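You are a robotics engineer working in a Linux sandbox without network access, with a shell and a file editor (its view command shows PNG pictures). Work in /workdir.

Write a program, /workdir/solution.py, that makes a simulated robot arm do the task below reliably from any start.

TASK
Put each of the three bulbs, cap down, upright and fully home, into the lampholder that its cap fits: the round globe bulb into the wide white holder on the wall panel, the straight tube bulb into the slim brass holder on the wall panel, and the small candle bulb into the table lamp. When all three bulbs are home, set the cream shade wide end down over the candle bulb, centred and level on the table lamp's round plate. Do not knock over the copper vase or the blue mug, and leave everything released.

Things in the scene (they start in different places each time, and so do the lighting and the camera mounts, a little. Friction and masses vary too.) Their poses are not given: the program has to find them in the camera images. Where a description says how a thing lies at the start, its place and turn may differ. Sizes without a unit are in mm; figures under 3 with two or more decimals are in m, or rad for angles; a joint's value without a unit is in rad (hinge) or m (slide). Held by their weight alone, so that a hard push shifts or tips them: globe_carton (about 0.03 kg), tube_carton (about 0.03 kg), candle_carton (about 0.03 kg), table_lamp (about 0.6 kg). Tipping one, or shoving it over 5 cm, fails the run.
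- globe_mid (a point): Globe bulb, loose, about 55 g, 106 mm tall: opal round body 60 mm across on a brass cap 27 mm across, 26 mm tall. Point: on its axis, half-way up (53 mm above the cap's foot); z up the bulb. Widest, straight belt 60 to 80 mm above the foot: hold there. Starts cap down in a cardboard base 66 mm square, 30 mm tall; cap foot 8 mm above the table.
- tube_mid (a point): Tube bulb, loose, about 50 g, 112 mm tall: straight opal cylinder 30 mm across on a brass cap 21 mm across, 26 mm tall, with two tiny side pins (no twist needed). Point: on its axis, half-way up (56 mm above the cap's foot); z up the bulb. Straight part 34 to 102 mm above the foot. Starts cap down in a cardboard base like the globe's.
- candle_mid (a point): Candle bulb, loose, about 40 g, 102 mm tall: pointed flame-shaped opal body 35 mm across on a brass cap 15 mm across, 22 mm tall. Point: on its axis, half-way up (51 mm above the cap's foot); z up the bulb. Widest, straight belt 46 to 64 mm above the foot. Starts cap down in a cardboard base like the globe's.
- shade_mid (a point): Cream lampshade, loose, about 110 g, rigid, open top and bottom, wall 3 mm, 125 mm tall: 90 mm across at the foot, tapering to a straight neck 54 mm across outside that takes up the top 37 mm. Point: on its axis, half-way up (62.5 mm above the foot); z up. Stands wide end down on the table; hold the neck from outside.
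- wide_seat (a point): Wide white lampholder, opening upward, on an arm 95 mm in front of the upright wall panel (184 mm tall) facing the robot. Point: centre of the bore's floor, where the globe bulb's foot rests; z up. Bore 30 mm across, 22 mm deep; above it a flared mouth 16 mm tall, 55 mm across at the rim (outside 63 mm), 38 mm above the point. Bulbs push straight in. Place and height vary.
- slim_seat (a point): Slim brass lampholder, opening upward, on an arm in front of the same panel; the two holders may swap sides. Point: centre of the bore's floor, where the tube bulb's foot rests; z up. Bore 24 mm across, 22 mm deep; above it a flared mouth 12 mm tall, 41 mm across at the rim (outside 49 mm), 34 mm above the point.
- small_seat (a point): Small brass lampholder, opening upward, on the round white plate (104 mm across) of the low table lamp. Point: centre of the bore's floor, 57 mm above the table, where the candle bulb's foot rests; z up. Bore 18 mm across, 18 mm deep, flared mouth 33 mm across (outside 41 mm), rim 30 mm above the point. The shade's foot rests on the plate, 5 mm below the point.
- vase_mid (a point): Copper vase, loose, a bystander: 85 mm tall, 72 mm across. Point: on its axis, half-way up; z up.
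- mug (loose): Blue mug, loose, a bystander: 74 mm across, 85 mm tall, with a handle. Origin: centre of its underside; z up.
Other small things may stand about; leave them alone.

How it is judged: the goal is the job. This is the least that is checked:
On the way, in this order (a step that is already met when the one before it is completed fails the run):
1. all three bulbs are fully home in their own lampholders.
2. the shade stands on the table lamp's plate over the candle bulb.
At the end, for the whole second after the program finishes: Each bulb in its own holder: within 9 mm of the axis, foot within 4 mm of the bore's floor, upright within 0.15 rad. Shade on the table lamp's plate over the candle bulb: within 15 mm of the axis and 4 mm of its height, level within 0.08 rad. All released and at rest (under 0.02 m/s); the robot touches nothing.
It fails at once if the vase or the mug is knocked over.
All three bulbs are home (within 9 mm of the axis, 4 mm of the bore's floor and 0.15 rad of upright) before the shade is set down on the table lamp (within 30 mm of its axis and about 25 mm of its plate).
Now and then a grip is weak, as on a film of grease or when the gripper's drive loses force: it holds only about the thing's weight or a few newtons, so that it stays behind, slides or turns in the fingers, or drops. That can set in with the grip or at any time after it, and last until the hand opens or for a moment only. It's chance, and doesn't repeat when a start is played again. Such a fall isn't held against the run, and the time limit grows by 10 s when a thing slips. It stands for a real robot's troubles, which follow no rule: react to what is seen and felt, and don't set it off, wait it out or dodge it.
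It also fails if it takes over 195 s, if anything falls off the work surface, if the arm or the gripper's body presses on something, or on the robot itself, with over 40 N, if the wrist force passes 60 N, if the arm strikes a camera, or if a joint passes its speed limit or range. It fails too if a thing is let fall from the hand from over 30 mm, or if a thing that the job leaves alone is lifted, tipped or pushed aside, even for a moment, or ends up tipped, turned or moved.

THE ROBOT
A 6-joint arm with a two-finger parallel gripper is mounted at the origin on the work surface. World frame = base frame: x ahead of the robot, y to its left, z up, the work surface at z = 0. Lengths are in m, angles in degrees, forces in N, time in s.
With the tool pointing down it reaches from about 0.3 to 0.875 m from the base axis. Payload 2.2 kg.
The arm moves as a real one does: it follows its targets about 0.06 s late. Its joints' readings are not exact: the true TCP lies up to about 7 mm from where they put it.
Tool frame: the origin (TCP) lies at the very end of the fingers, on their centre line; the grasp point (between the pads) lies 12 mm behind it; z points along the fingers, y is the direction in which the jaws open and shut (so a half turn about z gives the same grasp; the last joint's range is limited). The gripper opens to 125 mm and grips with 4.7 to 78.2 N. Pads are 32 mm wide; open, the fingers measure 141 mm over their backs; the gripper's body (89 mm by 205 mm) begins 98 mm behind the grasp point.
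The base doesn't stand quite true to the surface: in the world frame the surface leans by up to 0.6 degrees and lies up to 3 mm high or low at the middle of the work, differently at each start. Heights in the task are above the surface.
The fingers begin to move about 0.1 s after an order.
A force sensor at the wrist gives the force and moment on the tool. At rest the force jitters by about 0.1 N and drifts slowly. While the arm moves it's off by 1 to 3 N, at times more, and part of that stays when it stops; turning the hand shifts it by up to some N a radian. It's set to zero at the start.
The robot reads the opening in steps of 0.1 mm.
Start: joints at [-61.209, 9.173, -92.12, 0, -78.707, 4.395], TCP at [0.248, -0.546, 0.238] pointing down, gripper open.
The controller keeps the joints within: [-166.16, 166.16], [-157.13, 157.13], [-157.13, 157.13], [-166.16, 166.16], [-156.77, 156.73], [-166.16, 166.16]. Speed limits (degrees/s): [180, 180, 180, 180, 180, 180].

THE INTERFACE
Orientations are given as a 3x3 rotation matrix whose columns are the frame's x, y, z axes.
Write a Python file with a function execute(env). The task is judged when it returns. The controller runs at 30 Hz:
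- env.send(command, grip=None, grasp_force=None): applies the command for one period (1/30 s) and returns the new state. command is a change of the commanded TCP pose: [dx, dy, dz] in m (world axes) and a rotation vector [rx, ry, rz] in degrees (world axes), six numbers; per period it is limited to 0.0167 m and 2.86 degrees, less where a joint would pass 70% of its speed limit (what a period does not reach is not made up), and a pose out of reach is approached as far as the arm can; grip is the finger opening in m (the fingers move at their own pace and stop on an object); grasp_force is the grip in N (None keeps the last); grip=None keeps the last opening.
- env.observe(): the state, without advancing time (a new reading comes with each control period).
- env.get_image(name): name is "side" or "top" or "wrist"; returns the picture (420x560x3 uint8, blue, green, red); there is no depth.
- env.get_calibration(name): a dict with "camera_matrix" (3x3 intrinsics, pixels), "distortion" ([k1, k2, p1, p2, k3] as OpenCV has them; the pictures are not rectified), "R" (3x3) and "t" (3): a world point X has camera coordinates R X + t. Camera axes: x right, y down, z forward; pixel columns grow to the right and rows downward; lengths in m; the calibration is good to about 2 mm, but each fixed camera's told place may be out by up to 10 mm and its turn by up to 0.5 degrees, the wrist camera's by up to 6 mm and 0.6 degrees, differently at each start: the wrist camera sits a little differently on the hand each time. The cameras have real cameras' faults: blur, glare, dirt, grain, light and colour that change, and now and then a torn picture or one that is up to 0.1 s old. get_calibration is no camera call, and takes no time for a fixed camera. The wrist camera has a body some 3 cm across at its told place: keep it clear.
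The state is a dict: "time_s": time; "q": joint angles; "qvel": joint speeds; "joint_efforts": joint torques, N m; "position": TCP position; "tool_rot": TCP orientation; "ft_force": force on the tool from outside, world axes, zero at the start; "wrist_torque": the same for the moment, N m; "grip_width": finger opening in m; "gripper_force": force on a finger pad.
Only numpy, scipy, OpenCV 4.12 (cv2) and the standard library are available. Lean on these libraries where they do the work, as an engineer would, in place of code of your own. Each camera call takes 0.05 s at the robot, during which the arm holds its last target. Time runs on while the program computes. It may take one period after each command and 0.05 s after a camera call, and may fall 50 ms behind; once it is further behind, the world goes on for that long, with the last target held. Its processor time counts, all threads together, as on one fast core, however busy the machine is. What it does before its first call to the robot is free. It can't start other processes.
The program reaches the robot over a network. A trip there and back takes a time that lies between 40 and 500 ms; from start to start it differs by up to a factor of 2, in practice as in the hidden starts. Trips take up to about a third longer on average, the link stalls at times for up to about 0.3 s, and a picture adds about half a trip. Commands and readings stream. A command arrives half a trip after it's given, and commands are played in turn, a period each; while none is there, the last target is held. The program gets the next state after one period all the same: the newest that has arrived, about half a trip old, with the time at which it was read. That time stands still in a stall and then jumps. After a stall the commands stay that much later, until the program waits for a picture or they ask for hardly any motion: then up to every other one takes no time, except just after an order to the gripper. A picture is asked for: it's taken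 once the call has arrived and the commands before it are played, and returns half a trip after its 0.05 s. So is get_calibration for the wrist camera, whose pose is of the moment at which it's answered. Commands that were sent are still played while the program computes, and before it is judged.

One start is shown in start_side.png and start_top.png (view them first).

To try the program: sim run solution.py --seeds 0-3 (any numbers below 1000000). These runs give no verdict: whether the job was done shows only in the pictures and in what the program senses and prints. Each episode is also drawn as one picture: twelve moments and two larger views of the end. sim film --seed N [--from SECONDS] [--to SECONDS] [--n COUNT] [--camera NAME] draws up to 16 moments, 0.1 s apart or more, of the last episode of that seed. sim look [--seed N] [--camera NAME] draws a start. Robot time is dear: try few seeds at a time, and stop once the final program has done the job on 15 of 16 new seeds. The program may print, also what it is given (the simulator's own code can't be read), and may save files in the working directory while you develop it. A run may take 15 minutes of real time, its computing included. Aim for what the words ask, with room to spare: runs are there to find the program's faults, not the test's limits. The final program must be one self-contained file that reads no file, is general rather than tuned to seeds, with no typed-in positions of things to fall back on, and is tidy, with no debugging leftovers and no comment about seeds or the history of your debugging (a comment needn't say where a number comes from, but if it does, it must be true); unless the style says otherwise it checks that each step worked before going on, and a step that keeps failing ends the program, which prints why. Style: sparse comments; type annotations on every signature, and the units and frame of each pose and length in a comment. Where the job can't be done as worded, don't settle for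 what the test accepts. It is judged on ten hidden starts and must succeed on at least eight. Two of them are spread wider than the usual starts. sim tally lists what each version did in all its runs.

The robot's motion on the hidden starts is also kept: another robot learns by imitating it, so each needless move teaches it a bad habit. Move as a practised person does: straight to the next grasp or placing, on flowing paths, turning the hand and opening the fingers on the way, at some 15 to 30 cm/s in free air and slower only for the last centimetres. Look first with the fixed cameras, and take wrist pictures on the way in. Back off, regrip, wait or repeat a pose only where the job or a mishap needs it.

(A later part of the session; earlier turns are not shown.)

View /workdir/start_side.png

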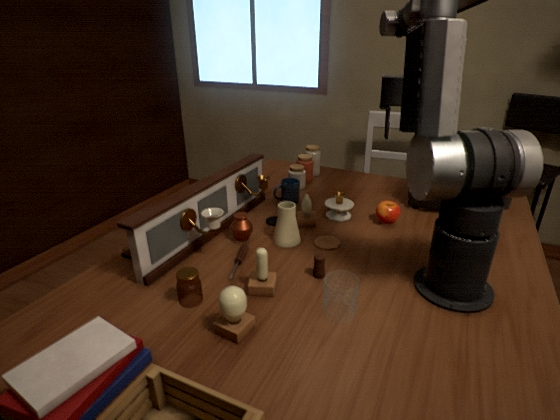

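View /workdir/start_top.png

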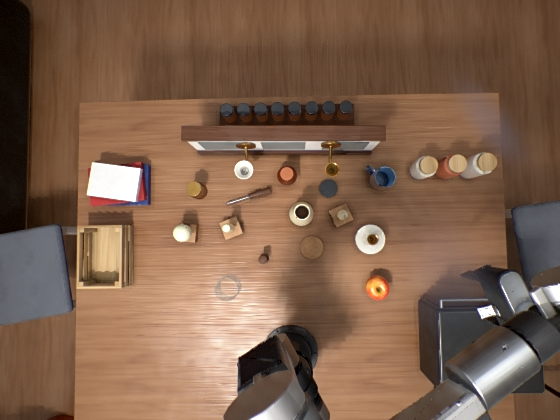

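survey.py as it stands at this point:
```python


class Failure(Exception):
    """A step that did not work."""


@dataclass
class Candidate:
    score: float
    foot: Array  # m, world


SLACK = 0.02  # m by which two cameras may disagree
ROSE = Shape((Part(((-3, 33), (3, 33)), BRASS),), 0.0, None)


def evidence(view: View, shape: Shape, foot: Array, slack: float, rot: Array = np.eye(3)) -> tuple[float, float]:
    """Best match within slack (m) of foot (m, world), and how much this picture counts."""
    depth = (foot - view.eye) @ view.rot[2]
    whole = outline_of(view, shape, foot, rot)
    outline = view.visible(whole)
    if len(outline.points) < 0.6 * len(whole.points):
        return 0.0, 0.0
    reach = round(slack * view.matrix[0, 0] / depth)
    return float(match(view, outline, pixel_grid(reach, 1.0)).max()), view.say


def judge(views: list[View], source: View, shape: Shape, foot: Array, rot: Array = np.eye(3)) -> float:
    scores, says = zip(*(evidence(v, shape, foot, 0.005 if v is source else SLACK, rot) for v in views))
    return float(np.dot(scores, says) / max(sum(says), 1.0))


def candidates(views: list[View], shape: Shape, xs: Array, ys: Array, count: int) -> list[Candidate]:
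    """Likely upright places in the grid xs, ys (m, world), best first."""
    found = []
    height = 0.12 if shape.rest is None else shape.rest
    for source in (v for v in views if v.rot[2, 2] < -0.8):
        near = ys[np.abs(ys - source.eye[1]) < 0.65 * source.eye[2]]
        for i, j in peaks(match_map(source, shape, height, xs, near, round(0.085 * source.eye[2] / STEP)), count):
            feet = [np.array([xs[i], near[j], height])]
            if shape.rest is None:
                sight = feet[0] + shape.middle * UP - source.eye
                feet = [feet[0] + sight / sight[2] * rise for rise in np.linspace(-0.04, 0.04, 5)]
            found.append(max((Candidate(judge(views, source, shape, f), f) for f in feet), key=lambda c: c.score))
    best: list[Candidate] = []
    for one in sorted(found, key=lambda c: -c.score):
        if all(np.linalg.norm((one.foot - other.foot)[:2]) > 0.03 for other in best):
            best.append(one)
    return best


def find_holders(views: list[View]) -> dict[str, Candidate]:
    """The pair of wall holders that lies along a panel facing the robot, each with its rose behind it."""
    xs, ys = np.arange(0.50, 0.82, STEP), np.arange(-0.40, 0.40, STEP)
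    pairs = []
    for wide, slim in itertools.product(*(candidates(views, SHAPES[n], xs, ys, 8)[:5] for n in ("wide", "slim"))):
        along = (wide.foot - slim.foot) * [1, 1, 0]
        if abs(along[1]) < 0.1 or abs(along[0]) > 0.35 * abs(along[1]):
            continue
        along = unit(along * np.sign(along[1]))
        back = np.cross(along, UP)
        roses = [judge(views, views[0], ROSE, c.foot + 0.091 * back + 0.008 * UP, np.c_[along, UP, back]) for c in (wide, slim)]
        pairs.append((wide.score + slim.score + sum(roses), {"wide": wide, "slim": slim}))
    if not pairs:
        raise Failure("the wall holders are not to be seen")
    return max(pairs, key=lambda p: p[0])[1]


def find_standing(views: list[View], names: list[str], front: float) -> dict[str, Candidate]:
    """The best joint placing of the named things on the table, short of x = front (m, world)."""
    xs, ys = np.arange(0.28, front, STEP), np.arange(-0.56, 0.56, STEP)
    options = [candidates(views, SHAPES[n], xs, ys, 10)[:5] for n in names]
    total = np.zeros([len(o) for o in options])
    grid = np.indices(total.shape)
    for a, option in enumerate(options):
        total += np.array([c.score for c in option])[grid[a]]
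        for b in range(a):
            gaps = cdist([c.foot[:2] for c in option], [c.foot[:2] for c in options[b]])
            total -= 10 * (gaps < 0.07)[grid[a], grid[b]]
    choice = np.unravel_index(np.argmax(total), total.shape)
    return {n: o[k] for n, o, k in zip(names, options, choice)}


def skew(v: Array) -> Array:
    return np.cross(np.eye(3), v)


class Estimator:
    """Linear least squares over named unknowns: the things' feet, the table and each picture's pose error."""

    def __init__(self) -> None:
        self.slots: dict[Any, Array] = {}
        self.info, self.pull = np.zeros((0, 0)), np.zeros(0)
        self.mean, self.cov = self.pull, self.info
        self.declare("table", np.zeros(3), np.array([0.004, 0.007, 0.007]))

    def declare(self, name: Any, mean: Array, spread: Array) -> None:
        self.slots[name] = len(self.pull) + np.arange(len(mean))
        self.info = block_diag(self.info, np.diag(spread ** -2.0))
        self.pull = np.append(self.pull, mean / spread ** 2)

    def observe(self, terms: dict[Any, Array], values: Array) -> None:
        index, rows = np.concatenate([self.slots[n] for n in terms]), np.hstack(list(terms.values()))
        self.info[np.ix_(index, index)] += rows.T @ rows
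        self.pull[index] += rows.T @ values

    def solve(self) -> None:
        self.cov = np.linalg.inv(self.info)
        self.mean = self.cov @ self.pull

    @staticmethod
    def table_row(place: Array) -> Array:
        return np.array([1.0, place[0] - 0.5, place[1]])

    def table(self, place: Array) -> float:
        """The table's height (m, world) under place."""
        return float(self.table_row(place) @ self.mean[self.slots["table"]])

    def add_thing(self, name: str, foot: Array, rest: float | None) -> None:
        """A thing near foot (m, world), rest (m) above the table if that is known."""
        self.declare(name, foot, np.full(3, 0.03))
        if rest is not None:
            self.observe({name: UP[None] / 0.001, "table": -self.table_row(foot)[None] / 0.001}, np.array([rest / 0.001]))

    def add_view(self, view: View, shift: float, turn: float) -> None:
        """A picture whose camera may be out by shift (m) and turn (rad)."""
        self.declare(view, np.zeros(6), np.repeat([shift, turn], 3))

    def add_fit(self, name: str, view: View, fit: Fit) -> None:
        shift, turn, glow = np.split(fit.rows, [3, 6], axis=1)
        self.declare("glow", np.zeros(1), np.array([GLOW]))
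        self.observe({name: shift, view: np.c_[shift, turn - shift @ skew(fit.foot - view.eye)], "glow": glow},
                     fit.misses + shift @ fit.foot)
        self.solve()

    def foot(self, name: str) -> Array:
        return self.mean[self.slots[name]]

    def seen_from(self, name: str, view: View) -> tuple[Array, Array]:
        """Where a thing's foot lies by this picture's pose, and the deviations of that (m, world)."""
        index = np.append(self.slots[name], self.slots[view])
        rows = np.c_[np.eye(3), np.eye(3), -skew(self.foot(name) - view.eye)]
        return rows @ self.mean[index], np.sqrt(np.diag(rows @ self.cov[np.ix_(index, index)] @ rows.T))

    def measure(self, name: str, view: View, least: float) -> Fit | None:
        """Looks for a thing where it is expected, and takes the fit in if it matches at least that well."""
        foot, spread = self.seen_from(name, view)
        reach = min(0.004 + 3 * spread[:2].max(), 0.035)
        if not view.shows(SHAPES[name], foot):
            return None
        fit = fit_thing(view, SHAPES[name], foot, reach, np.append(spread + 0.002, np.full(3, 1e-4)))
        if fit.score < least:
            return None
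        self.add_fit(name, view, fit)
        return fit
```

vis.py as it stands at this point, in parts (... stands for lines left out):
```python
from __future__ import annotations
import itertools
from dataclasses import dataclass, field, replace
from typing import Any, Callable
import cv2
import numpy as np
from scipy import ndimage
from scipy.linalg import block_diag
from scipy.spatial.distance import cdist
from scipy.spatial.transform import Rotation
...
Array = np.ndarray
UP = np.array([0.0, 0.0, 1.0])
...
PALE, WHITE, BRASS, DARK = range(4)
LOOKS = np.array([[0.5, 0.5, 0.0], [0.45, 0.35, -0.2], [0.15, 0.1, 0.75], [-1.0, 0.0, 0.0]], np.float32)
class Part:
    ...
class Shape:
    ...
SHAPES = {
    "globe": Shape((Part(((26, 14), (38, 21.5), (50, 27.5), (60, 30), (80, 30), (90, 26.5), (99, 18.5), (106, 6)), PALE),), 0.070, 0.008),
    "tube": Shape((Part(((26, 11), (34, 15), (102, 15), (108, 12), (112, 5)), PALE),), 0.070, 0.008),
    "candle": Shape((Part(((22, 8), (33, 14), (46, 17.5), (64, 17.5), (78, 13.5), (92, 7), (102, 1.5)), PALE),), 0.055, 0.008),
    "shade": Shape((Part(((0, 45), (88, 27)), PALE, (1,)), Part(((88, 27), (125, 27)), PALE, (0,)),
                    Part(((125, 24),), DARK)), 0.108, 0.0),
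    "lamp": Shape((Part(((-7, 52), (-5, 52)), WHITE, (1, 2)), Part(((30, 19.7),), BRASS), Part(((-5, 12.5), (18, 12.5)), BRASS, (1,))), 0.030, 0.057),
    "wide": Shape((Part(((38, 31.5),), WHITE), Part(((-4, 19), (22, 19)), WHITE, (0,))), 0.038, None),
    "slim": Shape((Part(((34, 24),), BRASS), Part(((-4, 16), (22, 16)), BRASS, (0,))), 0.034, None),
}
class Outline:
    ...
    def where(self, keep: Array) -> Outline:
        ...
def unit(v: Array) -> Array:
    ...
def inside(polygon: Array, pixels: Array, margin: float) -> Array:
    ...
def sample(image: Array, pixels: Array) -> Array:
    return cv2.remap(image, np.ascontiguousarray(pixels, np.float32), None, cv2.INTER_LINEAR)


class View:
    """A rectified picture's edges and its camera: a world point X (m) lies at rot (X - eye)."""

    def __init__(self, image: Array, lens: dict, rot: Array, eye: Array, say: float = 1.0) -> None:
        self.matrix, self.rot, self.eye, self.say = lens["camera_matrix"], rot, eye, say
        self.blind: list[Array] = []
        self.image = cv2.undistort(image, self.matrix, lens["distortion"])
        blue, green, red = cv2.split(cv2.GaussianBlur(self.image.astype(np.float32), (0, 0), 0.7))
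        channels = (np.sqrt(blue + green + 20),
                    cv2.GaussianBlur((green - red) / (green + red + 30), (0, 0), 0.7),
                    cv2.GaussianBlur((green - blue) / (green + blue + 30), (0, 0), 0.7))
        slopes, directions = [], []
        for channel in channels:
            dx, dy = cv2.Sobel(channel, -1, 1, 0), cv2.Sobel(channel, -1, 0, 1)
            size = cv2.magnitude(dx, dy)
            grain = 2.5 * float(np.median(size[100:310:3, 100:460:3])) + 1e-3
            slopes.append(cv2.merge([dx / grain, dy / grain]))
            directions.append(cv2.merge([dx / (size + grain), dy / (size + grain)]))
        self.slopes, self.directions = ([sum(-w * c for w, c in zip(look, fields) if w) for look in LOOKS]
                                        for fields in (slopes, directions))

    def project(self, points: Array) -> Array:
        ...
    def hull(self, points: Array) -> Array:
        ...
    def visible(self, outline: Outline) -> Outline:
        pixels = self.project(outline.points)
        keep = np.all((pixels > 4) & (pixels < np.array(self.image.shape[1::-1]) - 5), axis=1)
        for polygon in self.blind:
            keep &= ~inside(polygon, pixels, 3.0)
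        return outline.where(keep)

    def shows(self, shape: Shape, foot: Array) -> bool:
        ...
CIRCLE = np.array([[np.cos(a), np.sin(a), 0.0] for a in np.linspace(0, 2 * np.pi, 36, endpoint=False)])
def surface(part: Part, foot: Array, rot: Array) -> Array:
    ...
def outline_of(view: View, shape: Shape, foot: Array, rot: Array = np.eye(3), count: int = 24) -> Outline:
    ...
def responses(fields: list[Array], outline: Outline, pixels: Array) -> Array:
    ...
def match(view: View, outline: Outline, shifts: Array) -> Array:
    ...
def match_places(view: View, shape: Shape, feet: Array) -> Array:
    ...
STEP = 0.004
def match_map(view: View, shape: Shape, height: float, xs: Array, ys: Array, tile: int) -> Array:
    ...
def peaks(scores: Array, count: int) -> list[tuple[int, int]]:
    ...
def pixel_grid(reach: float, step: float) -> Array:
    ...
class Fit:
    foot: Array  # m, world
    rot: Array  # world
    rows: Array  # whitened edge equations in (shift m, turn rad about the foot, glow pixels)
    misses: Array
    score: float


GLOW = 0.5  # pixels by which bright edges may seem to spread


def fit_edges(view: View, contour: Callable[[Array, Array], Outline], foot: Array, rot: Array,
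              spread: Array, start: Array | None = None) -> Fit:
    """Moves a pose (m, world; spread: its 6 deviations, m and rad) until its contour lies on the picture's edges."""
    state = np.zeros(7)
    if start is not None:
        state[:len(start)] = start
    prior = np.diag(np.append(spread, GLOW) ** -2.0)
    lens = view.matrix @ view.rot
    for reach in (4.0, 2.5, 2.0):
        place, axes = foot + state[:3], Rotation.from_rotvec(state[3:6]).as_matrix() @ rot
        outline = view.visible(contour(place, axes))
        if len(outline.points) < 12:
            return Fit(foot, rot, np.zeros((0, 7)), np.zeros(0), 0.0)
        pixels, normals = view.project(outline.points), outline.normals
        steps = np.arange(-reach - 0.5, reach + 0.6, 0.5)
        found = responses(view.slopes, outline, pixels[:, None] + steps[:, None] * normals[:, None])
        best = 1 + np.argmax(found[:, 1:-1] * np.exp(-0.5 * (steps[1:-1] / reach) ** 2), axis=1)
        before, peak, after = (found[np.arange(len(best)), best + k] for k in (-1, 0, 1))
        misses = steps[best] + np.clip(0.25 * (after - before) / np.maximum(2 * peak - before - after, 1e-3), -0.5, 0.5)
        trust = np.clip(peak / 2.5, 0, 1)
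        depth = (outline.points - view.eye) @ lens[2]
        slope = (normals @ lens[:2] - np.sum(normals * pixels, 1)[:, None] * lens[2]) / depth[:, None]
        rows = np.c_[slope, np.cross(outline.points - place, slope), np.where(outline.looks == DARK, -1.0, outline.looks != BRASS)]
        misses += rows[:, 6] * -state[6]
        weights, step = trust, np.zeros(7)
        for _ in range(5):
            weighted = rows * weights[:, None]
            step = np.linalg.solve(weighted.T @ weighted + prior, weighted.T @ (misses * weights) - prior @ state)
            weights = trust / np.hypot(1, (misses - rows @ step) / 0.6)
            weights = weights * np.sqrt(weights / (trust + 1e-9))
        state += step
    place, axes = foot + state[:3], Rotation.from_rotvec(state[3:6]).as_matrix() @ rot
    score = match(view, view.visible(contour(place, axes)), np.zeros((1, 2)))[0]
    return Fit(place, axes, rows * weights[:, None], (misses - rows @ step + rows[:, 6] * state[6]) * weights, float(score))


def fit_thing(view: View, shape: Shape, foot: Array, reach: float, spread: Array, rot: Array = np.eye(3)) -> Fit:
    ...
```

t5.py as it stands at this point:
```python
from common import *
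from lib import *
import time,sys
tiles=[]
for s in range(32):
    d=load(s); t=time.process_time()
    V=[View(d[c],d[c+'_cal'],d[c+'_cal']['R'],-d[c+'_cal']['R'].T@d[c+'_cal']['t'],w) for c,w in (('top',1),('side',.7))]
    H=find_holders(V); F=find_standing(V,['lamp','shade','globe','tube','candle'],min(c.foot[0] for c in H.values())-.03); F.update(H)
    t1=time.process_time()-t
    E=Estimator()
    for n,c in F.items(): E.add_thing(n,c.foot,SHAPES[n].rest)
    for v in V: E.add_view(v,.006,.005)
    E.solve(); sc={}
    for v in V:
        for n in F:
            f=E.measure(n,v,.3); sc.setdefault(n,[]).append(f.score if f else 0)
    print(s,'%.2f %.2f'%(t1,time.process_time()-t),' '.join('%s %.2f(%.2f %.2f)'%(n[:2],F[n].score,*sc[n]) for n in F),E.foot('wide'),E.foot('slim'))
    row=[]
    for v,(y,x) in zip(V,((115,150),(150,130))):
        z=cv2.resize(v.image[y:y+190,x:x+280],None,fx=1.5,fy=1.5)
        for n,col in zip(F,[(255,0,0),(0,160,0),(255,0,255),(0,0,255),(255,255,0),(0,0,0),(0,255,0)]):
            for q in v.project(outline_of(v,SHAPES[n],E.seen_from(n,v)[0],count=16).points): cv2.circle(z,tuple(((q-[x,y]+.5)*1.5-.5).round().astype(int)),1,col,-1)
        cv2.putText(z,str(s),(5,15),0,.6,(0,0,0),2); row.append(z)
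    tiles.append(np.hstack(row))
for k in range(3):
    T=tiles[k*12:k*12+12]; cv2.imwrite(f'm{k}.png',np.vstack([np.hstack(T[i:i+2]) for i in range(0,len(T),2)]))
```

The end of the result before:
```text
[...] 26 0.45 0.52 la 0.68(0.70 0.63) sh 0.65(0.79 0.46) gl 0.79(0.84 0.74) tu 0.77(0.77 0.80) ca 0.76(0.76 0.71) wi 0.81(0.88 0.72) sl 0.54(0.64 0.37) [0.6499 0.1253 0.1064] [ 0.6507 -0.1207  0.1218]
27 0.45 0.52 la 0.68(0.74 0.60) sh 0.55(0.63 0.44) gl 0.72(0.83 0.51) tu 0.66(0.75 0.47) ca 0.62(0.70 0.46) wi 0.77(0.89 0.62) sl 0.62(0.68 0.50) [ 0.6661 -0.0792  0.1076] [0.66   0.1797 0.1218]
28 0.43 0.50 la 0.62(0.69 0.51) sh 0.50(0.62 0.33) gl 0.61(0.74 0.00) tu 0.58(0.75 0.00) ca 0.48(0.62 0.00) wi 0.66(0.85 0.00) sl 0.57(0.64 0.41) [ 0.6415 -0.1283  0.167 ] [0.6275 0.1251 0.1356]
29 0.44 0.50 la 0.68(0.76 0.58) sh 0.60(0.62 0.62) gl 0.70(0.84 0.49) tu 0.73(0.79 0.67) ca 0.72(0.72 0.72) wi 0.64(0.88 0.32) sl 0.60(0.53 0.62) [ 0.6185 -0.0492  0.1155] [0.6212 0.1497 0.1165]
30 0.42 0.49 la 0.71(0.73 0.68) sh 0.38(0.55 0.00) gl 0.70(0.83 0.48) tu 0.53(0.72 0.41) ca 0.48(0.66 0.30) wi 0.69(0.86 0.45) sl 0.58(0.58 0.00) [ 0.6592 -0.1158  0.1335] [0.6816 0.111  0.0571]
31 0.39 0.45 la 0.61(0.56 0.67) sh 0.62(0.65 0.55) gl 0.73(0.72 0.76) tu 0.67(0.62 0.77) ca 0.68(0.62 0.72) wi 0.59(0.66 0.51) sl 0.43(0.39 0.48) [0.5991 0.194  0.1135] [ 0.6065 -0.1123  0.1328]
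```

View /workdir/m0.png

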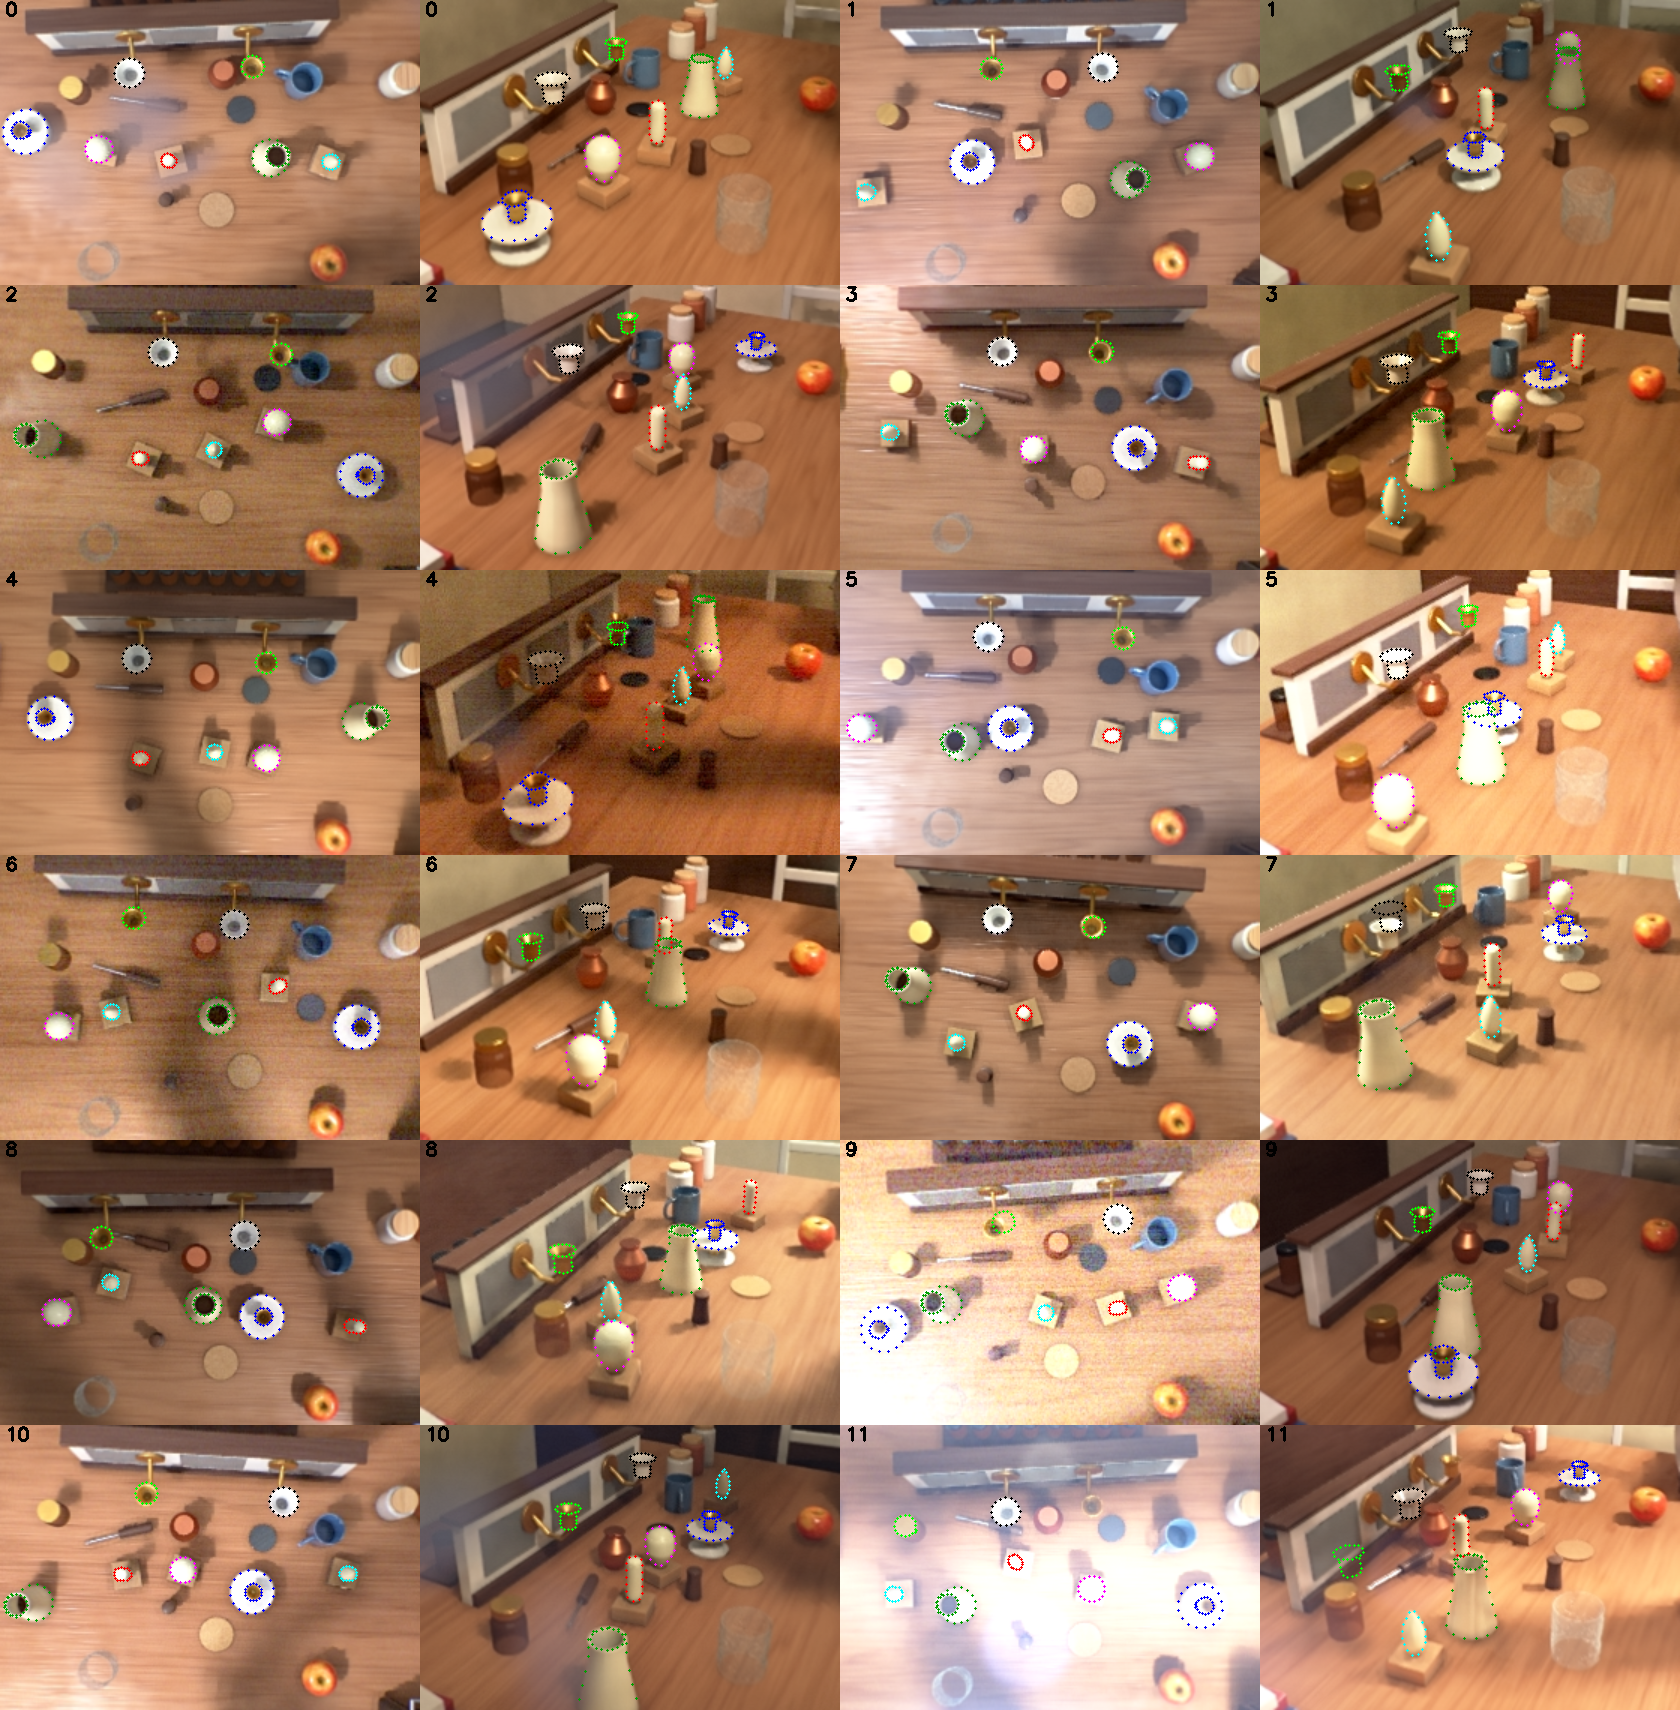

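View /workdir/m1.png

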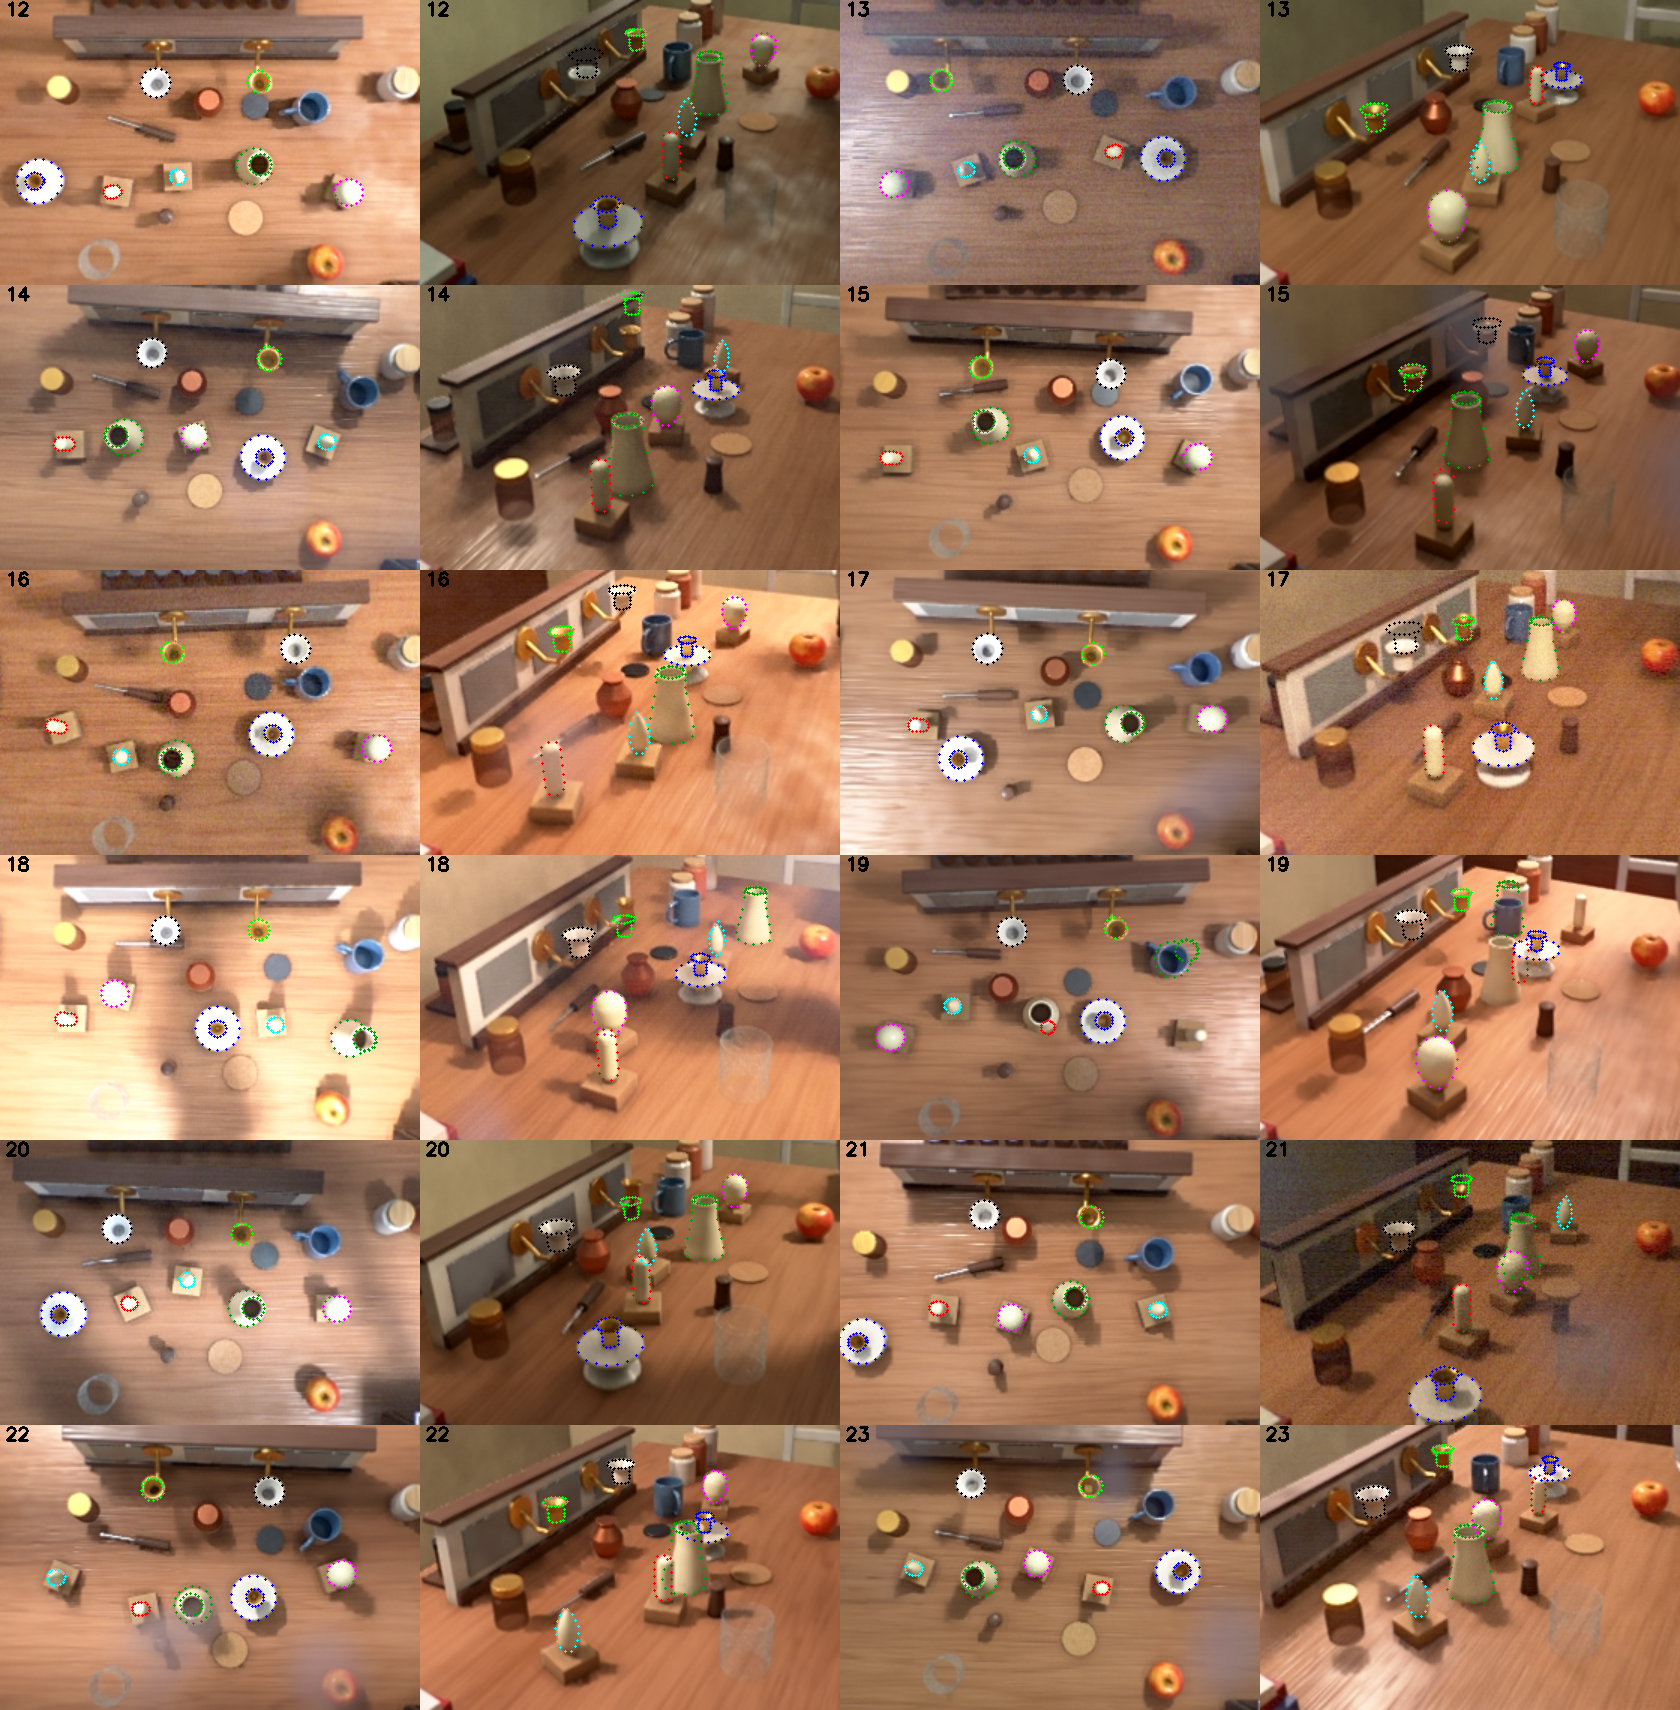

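```bash
cd /workdir; python3 - <<'E'
s=open('survey.py').read()
a=s.index('def candidates'); b=s.index('def skew')
s=s[:a]+'''def candidates(views: list[View], shape: Shape, xs: Array, ys: Array, taken: list[Array]) -> list[Candidate]:
    """Likely upright places in the grid xs, ys, away from the places taken (m, world), best first."""
    found = []
    height = SEAT_HEIGHT if shape.rest is None else shape.rest
    for source in views:
        overhead = source.rot[2, 2] < -0.8
        if shape.rest is None and not overhead:
            continue
        near = ys[np.abs(ys - source.eye[1]) < 0.65 * source.eye[2]] if overhead else ys
        scores = match_map(source, shape, height, xs, near, 26 if np.linalg.norm(source.eye - [0.5, 0, 0]) > 0.8 else 12)
        for place in taken:
            scores[np.hypot(xs[:, None] - place[0], near - place[1]) < APART] = -1
        for i, j in peaks(scores, 12 if overhead else 5):
            feet = [np.array([xs[i], near[j], height])]
            if shape.rest is None:
                sight = feet[0] + shape.middle * UP - source.eye
                feet = [feet[0] + sight / sight[2] * rise for rise in (-0.02, 0.0, 0.02)]
            found.append(max((Candidate(judge(views, source, shape, f), f) for f in feet), key=lambda c: c.score))
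    best: list[Candidate] = []
    for one in sorted(found, key=lambda c: -c.score):
        if all(np.linalg.norm((one.foot - other.foot)[:2]) > 0.03 for other in best):
            best.append(one)
    return best[:6]


def find_holders(views: list[View]) -> dict[str, Candidate]:
    """The pair of wall holders that lies along a panel facing the robot, each with its rose behind it."""
    xs, ys = np.arange(0.50, 0.82, STEP), np.arange(-0.40, 0.40, STEP)
    shapes = [replace(SHAPES[n], parts=SHAPES[n].parts + (Part(((4, r),), DARK),)) for n, r in (("wide", 14), ("slim", 12))]
    pairs = []
    for wide, slim in itertools.product(*(candidates(views, shape, xs, ys, []) for shape in shapes)):
        along = (wide.foot - slim.foot) * [1, 1, 0]
        if abs(along[1]) < 0.1 or abs(along[0]) > 0.35 * abs(along[1]):
            continue
        along = unit(along * np.sign(along[1]))
        back = np.cross(along, UP)
        roses = [judge(views, views[0], ROSE, c.foot + 0.091 * back + 0.008 * UP, np.c_[along, UP, back]) for c in (wide, slim)]
        pairs.append((wide.score + slim.score + sum(roses), {"wide": wide, "slim": slim}))
    if not pairs:
        raise Failure("the wall holders are not to be seen")
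    return max(pairs, key=lambda p: p[0])[1]


def find_standing(views: list[View], names: list[str], front: float, taken: list[Array]) -> dict[str, Candidate]:
    """The best joint placing of the named things on the table, short of x = front and away from those taken (m, world)."""
    xs, ys = np.arange(0.28, front, STEP), np.arange(-0.56, 0.56, STEP)
    found: dict[str, Candidate] = {}
    for group in (("lamp", "shade", "globe"), ("tube", "candle")):
        wanted = [n for n in group if n in names]
        options = [candidates(views, SHAPES[n], xs, ys, taken + [c.foot for c in found.values()]) for n in wanted]
        apart = (choice for choice in itertools.product(*options)
                 if all(np.linalg.norm((a.foot - b.foot)[:2]) > APART for a, b in itertools.combinations(choice, 2)))
        best = max(apart, key=lambda choice: sum(c.score for c in choice), default=None)
        if best is None:
            raise Failure(f"not to be seen: {', '.join(wanted)}")
        found.update(zip(wanted, best))
    return found


'''+s[b:]
s=s.replace('ROSE = Shape','APART = 0.075  # m, least distance between two things\' axes\nSEAT_HEIGHT = 0.12  # m above the table, the middle of the heights searched for the wall holders\nROSE = Shape')
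s=s.replace("self.declare(name, foot, np.full(3, 0.03))","self.declare(name, foot, np.array([0.02, 0.02, 0.012]))")
s=s.replace("np.array([GLOW]))","np.array([view.glow]))")
s=s.replace("reach = min(0.004 + 3 * spread[:2].max(), 0.035)","reach = min(0.004 + 3 * (np.abs(view.rot[:2]) @ spread).max(), 0.03)")
open('survey.py','w').write(s)
v=open('vis.py').read()
v=v.replace("say: float = 1.0)","say: float = 1.0, glow: float = 0.5)").replace("        self.blind:","        self.glow = glow  # pixels by which bright edges may seem to spread\n        self.blind:").replace("np.append(spread, GLOW)","np.append(spread, view.glow)").replace("GLOW = 0.5  # pixels by which bright edges may seem to spread\n\n\n","")
open('vis.py','w').write(v)
open('lib.py','w').write(v+s)
t=open('t5.py').read()
t=t.replace("-.03)","-.03,[])").replace("['t'],w)","['t'],w,2.)")
t=t.replace("""    for v in V:
        for n in F:
""","""    for n in F:
        for v in V:
""")
open('t5.py','w').write(t)
E
export OMP_NUM_THREADS=1 OPENBLAS_NUM_THREADS=1; python3 t5.py
```

View /workdir/m2.png

```text
0 0.73 0.79 la 0.64(0.65 0.61) sh 0.69(0.64 0.63) gl 0.82(0.75 0.88) tu 0.79(0.73 0.87) ca 0.82(0.80 0.85) wi 0.66(0.83 0.72) sl 0.55(0.69 0.34) [0.6576 0.1316 0.1212] [ 0.6723 -0.1326  0.112 ]
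1 0.88 0.95 la 0.70(0.71 0.68) sh 0.66(0.67 0.63) gl 0.77(0.85 0.66) tu 0.80(0.80 0.81) ca 0.71(0.64 0.80) wi 0.67(0.88 0.64) sl 0.51(0.57 0.40) [ 0.6675 -0.1453  0.123 ] [0.6692 0.0976 0.128 ]
2 0.74 0.80 la 0.60(0.60 0.63) sh 0.51(0.46 0.64) gl 0.75(0.76 0.74) tu 0.72(0.63 0.85) ca 0.70(0.62 0.82) wi 0.64(0.77 0.72) sl 0.42(0.38 0.38) [0.6788 0.0673 0.1307] [ 0.6836 -0.1935  0.1164]
3 0.72 0.78 la 0.67(0.73 0.57) sh 0.58(0.59 0.61) gl 0.76(0.83 0.64) tu 0.81(0.81 0.81) ca 0.63(0.59 0.56) wi 0.69(0.84 0.67) sl 0.50(0.57 0.33) [0.6565 0.09   0.1315] [ 0.6641 -0.1285  0.1203]
4 0.69 0.75 la 0.64(0.74 0.48) sh 0.52(0.62 0.32) gl 0.67(0.84 0.41) tu 0.69(0.83 0.50) ca 0.66(0.75 0.47) wi 0.63(0.86 0.40) sl 0.42(0.57 0.31) [0.6279 0.1436 0.1235] [ 0.6233 -0.1413  0.1075]
5 0.66 0.72 la 0.55(0.64 0.40) sh 0.57(0.65 0.50) gl 0.74(0.70 0.80) tu 0.76(0.79 0.72) ca 0.71(0.77 0.62) wi 0.65(0.83 0.67) sl 0.53(0.69 0.33) [0.6638 0.0922 0.1213] [ 0.656  -0.1967  0.1277]
6 0.67 0.72 la 0.57(0.58 0.56) sh 0.64(0.72 0.50) gl 0.69(0.70 0.67) tu 0.53(0.65 0.37) ca 0.63(0.60 0.56) wi 0.55(0.73 0.39) sl 0.41(0.37 0.38) [ 0.6764 -0.0928  0.1162] [0.6868 0.1248 0.1276]
7 0.68 0.74 la 0.70(0.77 0.60) sh 0.63(0.68 0.63) gl 0.78(0.83 0.65) tu 0.72(0.80 0.60) ca 0.71(0.74 0.60) wi 0.73(0.89 0.72) sl 0.48(0.46 0.33) [0.6781 0.1018 0.115 ] [ 0.6718 -0.1119  0.1082]
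8 0.74 0.81 la 0.70(0.74 0.63) sh 0.63(0.79 0.41) gl 0.76(0.84 0.64) tu 0.62(0.74 0.45) ca 0.72(0.81 0.50) wi 0.64(0.76 0.59) sl 0.56(0.61 0.54) [ 0.6122 -0.1259  0.1259] [0.6    0.1846 0.1194]
9 0.80 0.88 la 0.39(0.00 0.62) sh 0.43(0.32 0.48) gl 0.71(0.67 0.79) tu 0.60(0.48 0.78) ca 0.58(0.39 0.83) wi 0.57(0.65 0.70) sl 0.38(0.00 0.47) [ 0.6541 -0.1797  0.1149] [0.6488 0.0769 0.1214]
10 0.68 0.76 la 0.70(0.74 0.65) sh 0.60(0.63 0.60) gl 0.82(0.84 0.82) tu 0.79(0.73 0.86) ca 0.79(0.80 0.79) wi 0.66(0.84 0.64) sl 0.56(0.54 0.54) [ 0.6359 -0.1974  0.1266] [0.6497 0.1012 0.1167]
11 0.71 0.78 la 0.43(0.00 0.66) sh 0.50(0.53 0.47) gl 0.42(0.32 0.50) tu 0.45(0.00 0.52) ca 0.54(0.32 0.67) wi 0.53(0.50 0.61) sl 0.38(0.00 0.43) [0.6387 0.0809 0.1102] [ 0.6463 -0.0993  0.1262]
12 0.71 0.77 la 0.68(0.70 0.64) sh 0.48(0.66 0.00) gl 0.53(0.68 0.00) tu 0.70(0.80 0.55) ca 0.60(0.72 0.33) wi 0.68(0.85 0.66) sl 0.49(0.56 0.36) [0.638  0.0883 0.1112] [ 0.6438 -0.1436  0.1219]
13 1.02 1.28 la 0.59(0.57 0.60) sh 0.64(0.67 0.60) gl 0.67(0.55 0.84) tu 0.70(0.69 0.65) ca 0.51(0.42 0.63) wi 0.63(0.72 0.77) sl 0.40(0.37 0.52) [ 0.6458 -0.0914  0.1248] [0.649  0.2087 0.1158]
14 1.36 1.43 la 0.65(0.67 0.63) sh 0.54(0.63 0.35) gl 0.70(0.83 0.45) tu 0.59(0.78 0.00) ca 0.60(0.62 0.43) wi 0.69(0.83 0.68) sl 0.51(0.71 0.43) [0.6508 0.0956 0.1149] [ 0.643  -0.1574  0.1315]
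15 0.79 0.85 la 0.72(0.75 0.67) sh 0.53(0.64 0.00) gl 0.60(0.75 0.00) tu 0.59(0.80 0.00) ca 0.58(0.74 0.34) wi 0.50(0.71 0.00) sl 0.52(0.57 0.46) [ 0.6169 -0.1472  0.1203] [0.6269 0.1362 0.1271]
16 0.75 0.81 la 0.62(0.65 0.60) sh 0.57(0.73 0.36) gl 0.45(0.64 0.00) tu 0.55(0.72 0.00) ca 0.53(0.67 0.00) wi 0.51(0.75 0.00) sl 0.45(0.41 0.39) [ 0.655  -0.2179  0.1208] [0.6521 0.0516 0.1354]
17 0.63 0.69 la 0.65(0.72 0.54) sh 0.59(0.62 0.48) gl 0.76(0.84 0.64) tu 0.70(0.67 0.76) ca 0.72(0.71 0.75) wi 0.63(0.85 0.55) sl 0.51(0.62 0.00) [0.6255 0.1278 0.125 ] [ 0.6183 -0.0995  0.1321]
18 0.67 0.74 la 0.68(0.72 0.64) sh 0.55(0.58 0.53) gl 0.71(0.68 0.70) tu 0.62(0.55 0.75) ca 0.57(0.39 0.75) wi 0.65(0.77 0.69) sl 0.52(0.57 0.44) [0.6352 0.0868 0.1118] [ 0.6408 -0.1191  0.111 ]
19 0.74 0.80 la 0.71(0.76 0.64) sh 0.50(0.72 0.00) gl 0.71(0.84 0.47) tu 0.40(0.51 0.00) ca 0.71(0.80 0.55) wi 0.66(0.88 0.50) sl 0.52(0.65 0.37) [0.6631 0.0437 0.1334] [ 0.6734 -0.1807  0.115 ]
20 0.68 0.74 la 0.67(0.68 0.65) sh 0.67(0.77 0.57) gl 0.73(0.72 0.63) tu 0.71(0.71 0.70) ca 0.63(0.65 0.56) wi 0.67(0.83 0.58) sl 0.46(0.49 0.37) [0.6187 0.1523 0.1212] [ 0.6114 -0.1213  0.1205]
21 0.92 0.98 la 0.61(0.73 0.45) sh 0.54(0.77 0.00) gl 0.65(0.84 0.38) tu 0.60(0.71 0.39) ca 0.66(0.77 0.48) wi 0.65(0.87 0.53) sl 0.42(0.53 0.00) [0.6718 0.0961 0.1039] [ 0.6627 -0.1216  0.141 ]
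22 0.76 0.83 la 0.64(0.77 0.43) sh 0.54(0.68 0.35) gl 0.82(0.85 0.75) tu 0.60(0.73 0.39) ca 0.60(0.59 0.59) wi 0.71(0.88 0.70) sl 0.60(0.63 0.45) [ 0.6682 -0.1573  0.1222] [0.6803 0.0922 0.1259]
23 0.74 0.80 la 0.69(0.75 0.60) sh 0.62(0.70 0.50) gl 0.72(0.85 0.50) tu 0.65(0.77 0.00) ca 0.60(0.75 0.37) wi 0.70(0.88 0.60) sl 0.40(0.54 0.40) [0.6776 0.1386 0.1196] [ 0.6783 -0.1254  0.1241]
24 0.72 0.79 la 0.73(0.76 0.68) sh 0.57(0.59 0.67) gl 0.74(0.80 0.65) tu 0.75(0.77 0.75) ca 0.80(0.79 0.83) wi 0.70(0.84 0.76) sl 0.46(0.47 0.44) [0.631  0.1943 0.1144] [ 0.624  -0.0691  0.1191]
25 0.74 0.80 la 0.62(0.62 0.64) sh 0.48(0.58 0.33) gl 0.66(0.77 0.43) tu 0.54(0.59 0.39) ca 0.51(0.54 0.32) wi 0.55(0.76 0.38) sl 0.52(0.48 0.47) [ 0.6598 -0.1698  0.1216] [0.6743 0.0599 0.1305]
26 0.76 0.83 la 0.68(0.70 0.63) sh 0.65(0.79 0.47) gl 0.80(0.84 0.74) tu 0.78(0.77 0.81) ca 0.77(0.76 0.71) wi 0.70(0.88 0.72) sl 0.56(0.65 0.37) [0.6518 0.1257 0.1081] [ 0.6527 -0.1204  0.1238]
27 0.82 0.89 la 0.69(0.74 0.60) sh 0.56(0.67 0.43) gl 0.73(0.83 0.50) tu 0.66(0.75 0.45) ca 0.63(0.70 0.48) wi 0.69(0.88 0.62) sl 0.56(0.68 0.50) [ 0.6651 -0.0782  0.108 ] [0.6592 0.1806 0.1223]
28 0.81 0.88 la 0.62(0.69 0.51) sh 0.50(0.62 0.32) gl 0.61(0.74 0.00) tu 0.57(0.75 0.00) ca 0.48(0.62 0.00) wi 0.62(0.84 0.40) sl 0.54(0.62 0.41) [ 0.6495 -0.1326  0.131 ] [0.6297 0.1248 0.1351]
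29 0.77 0.85 la 0.68(0.76 0.57) sh 0.60(0.62 0.64) gl 0.70(0.84 0.50) tu 0.73(0.79 0.66) ca 0.72(0.72 0.73) wi 0.59(0.87 0.31) sl 0.57(0.55 0.62) [ 0.6202 -0.0486  0.115 ] [0.6209 0.1525 0.1171]
30 0.88 0.96 la 0.71(0.73 0.68) sh 0.38(0.54 0.00) gl 0.70(0.83 0.49) tu 0.53(0.72 0.37) ca 0.48(0.67 0.31) wi 0.64(0.85 0.44) sl 0.54(0.60 0.54) [ 0.6589 -0.1168  0.1313] [0.6655 0.0996 0.1172]
31 0.80 0.88 la 0.61(0.56 0.67) sh 0.62(0.68 0.55) gl 0.73(0.72 0.75) tu 0.68(0.63 0.77) ca 0.68(0.62 0.72) wi 0.56(0.65 0.51) sl 0.43(0.39 0.49) [0.5993 0.192  0.1127] [ 0.606  -0.1148  0.1327]
```

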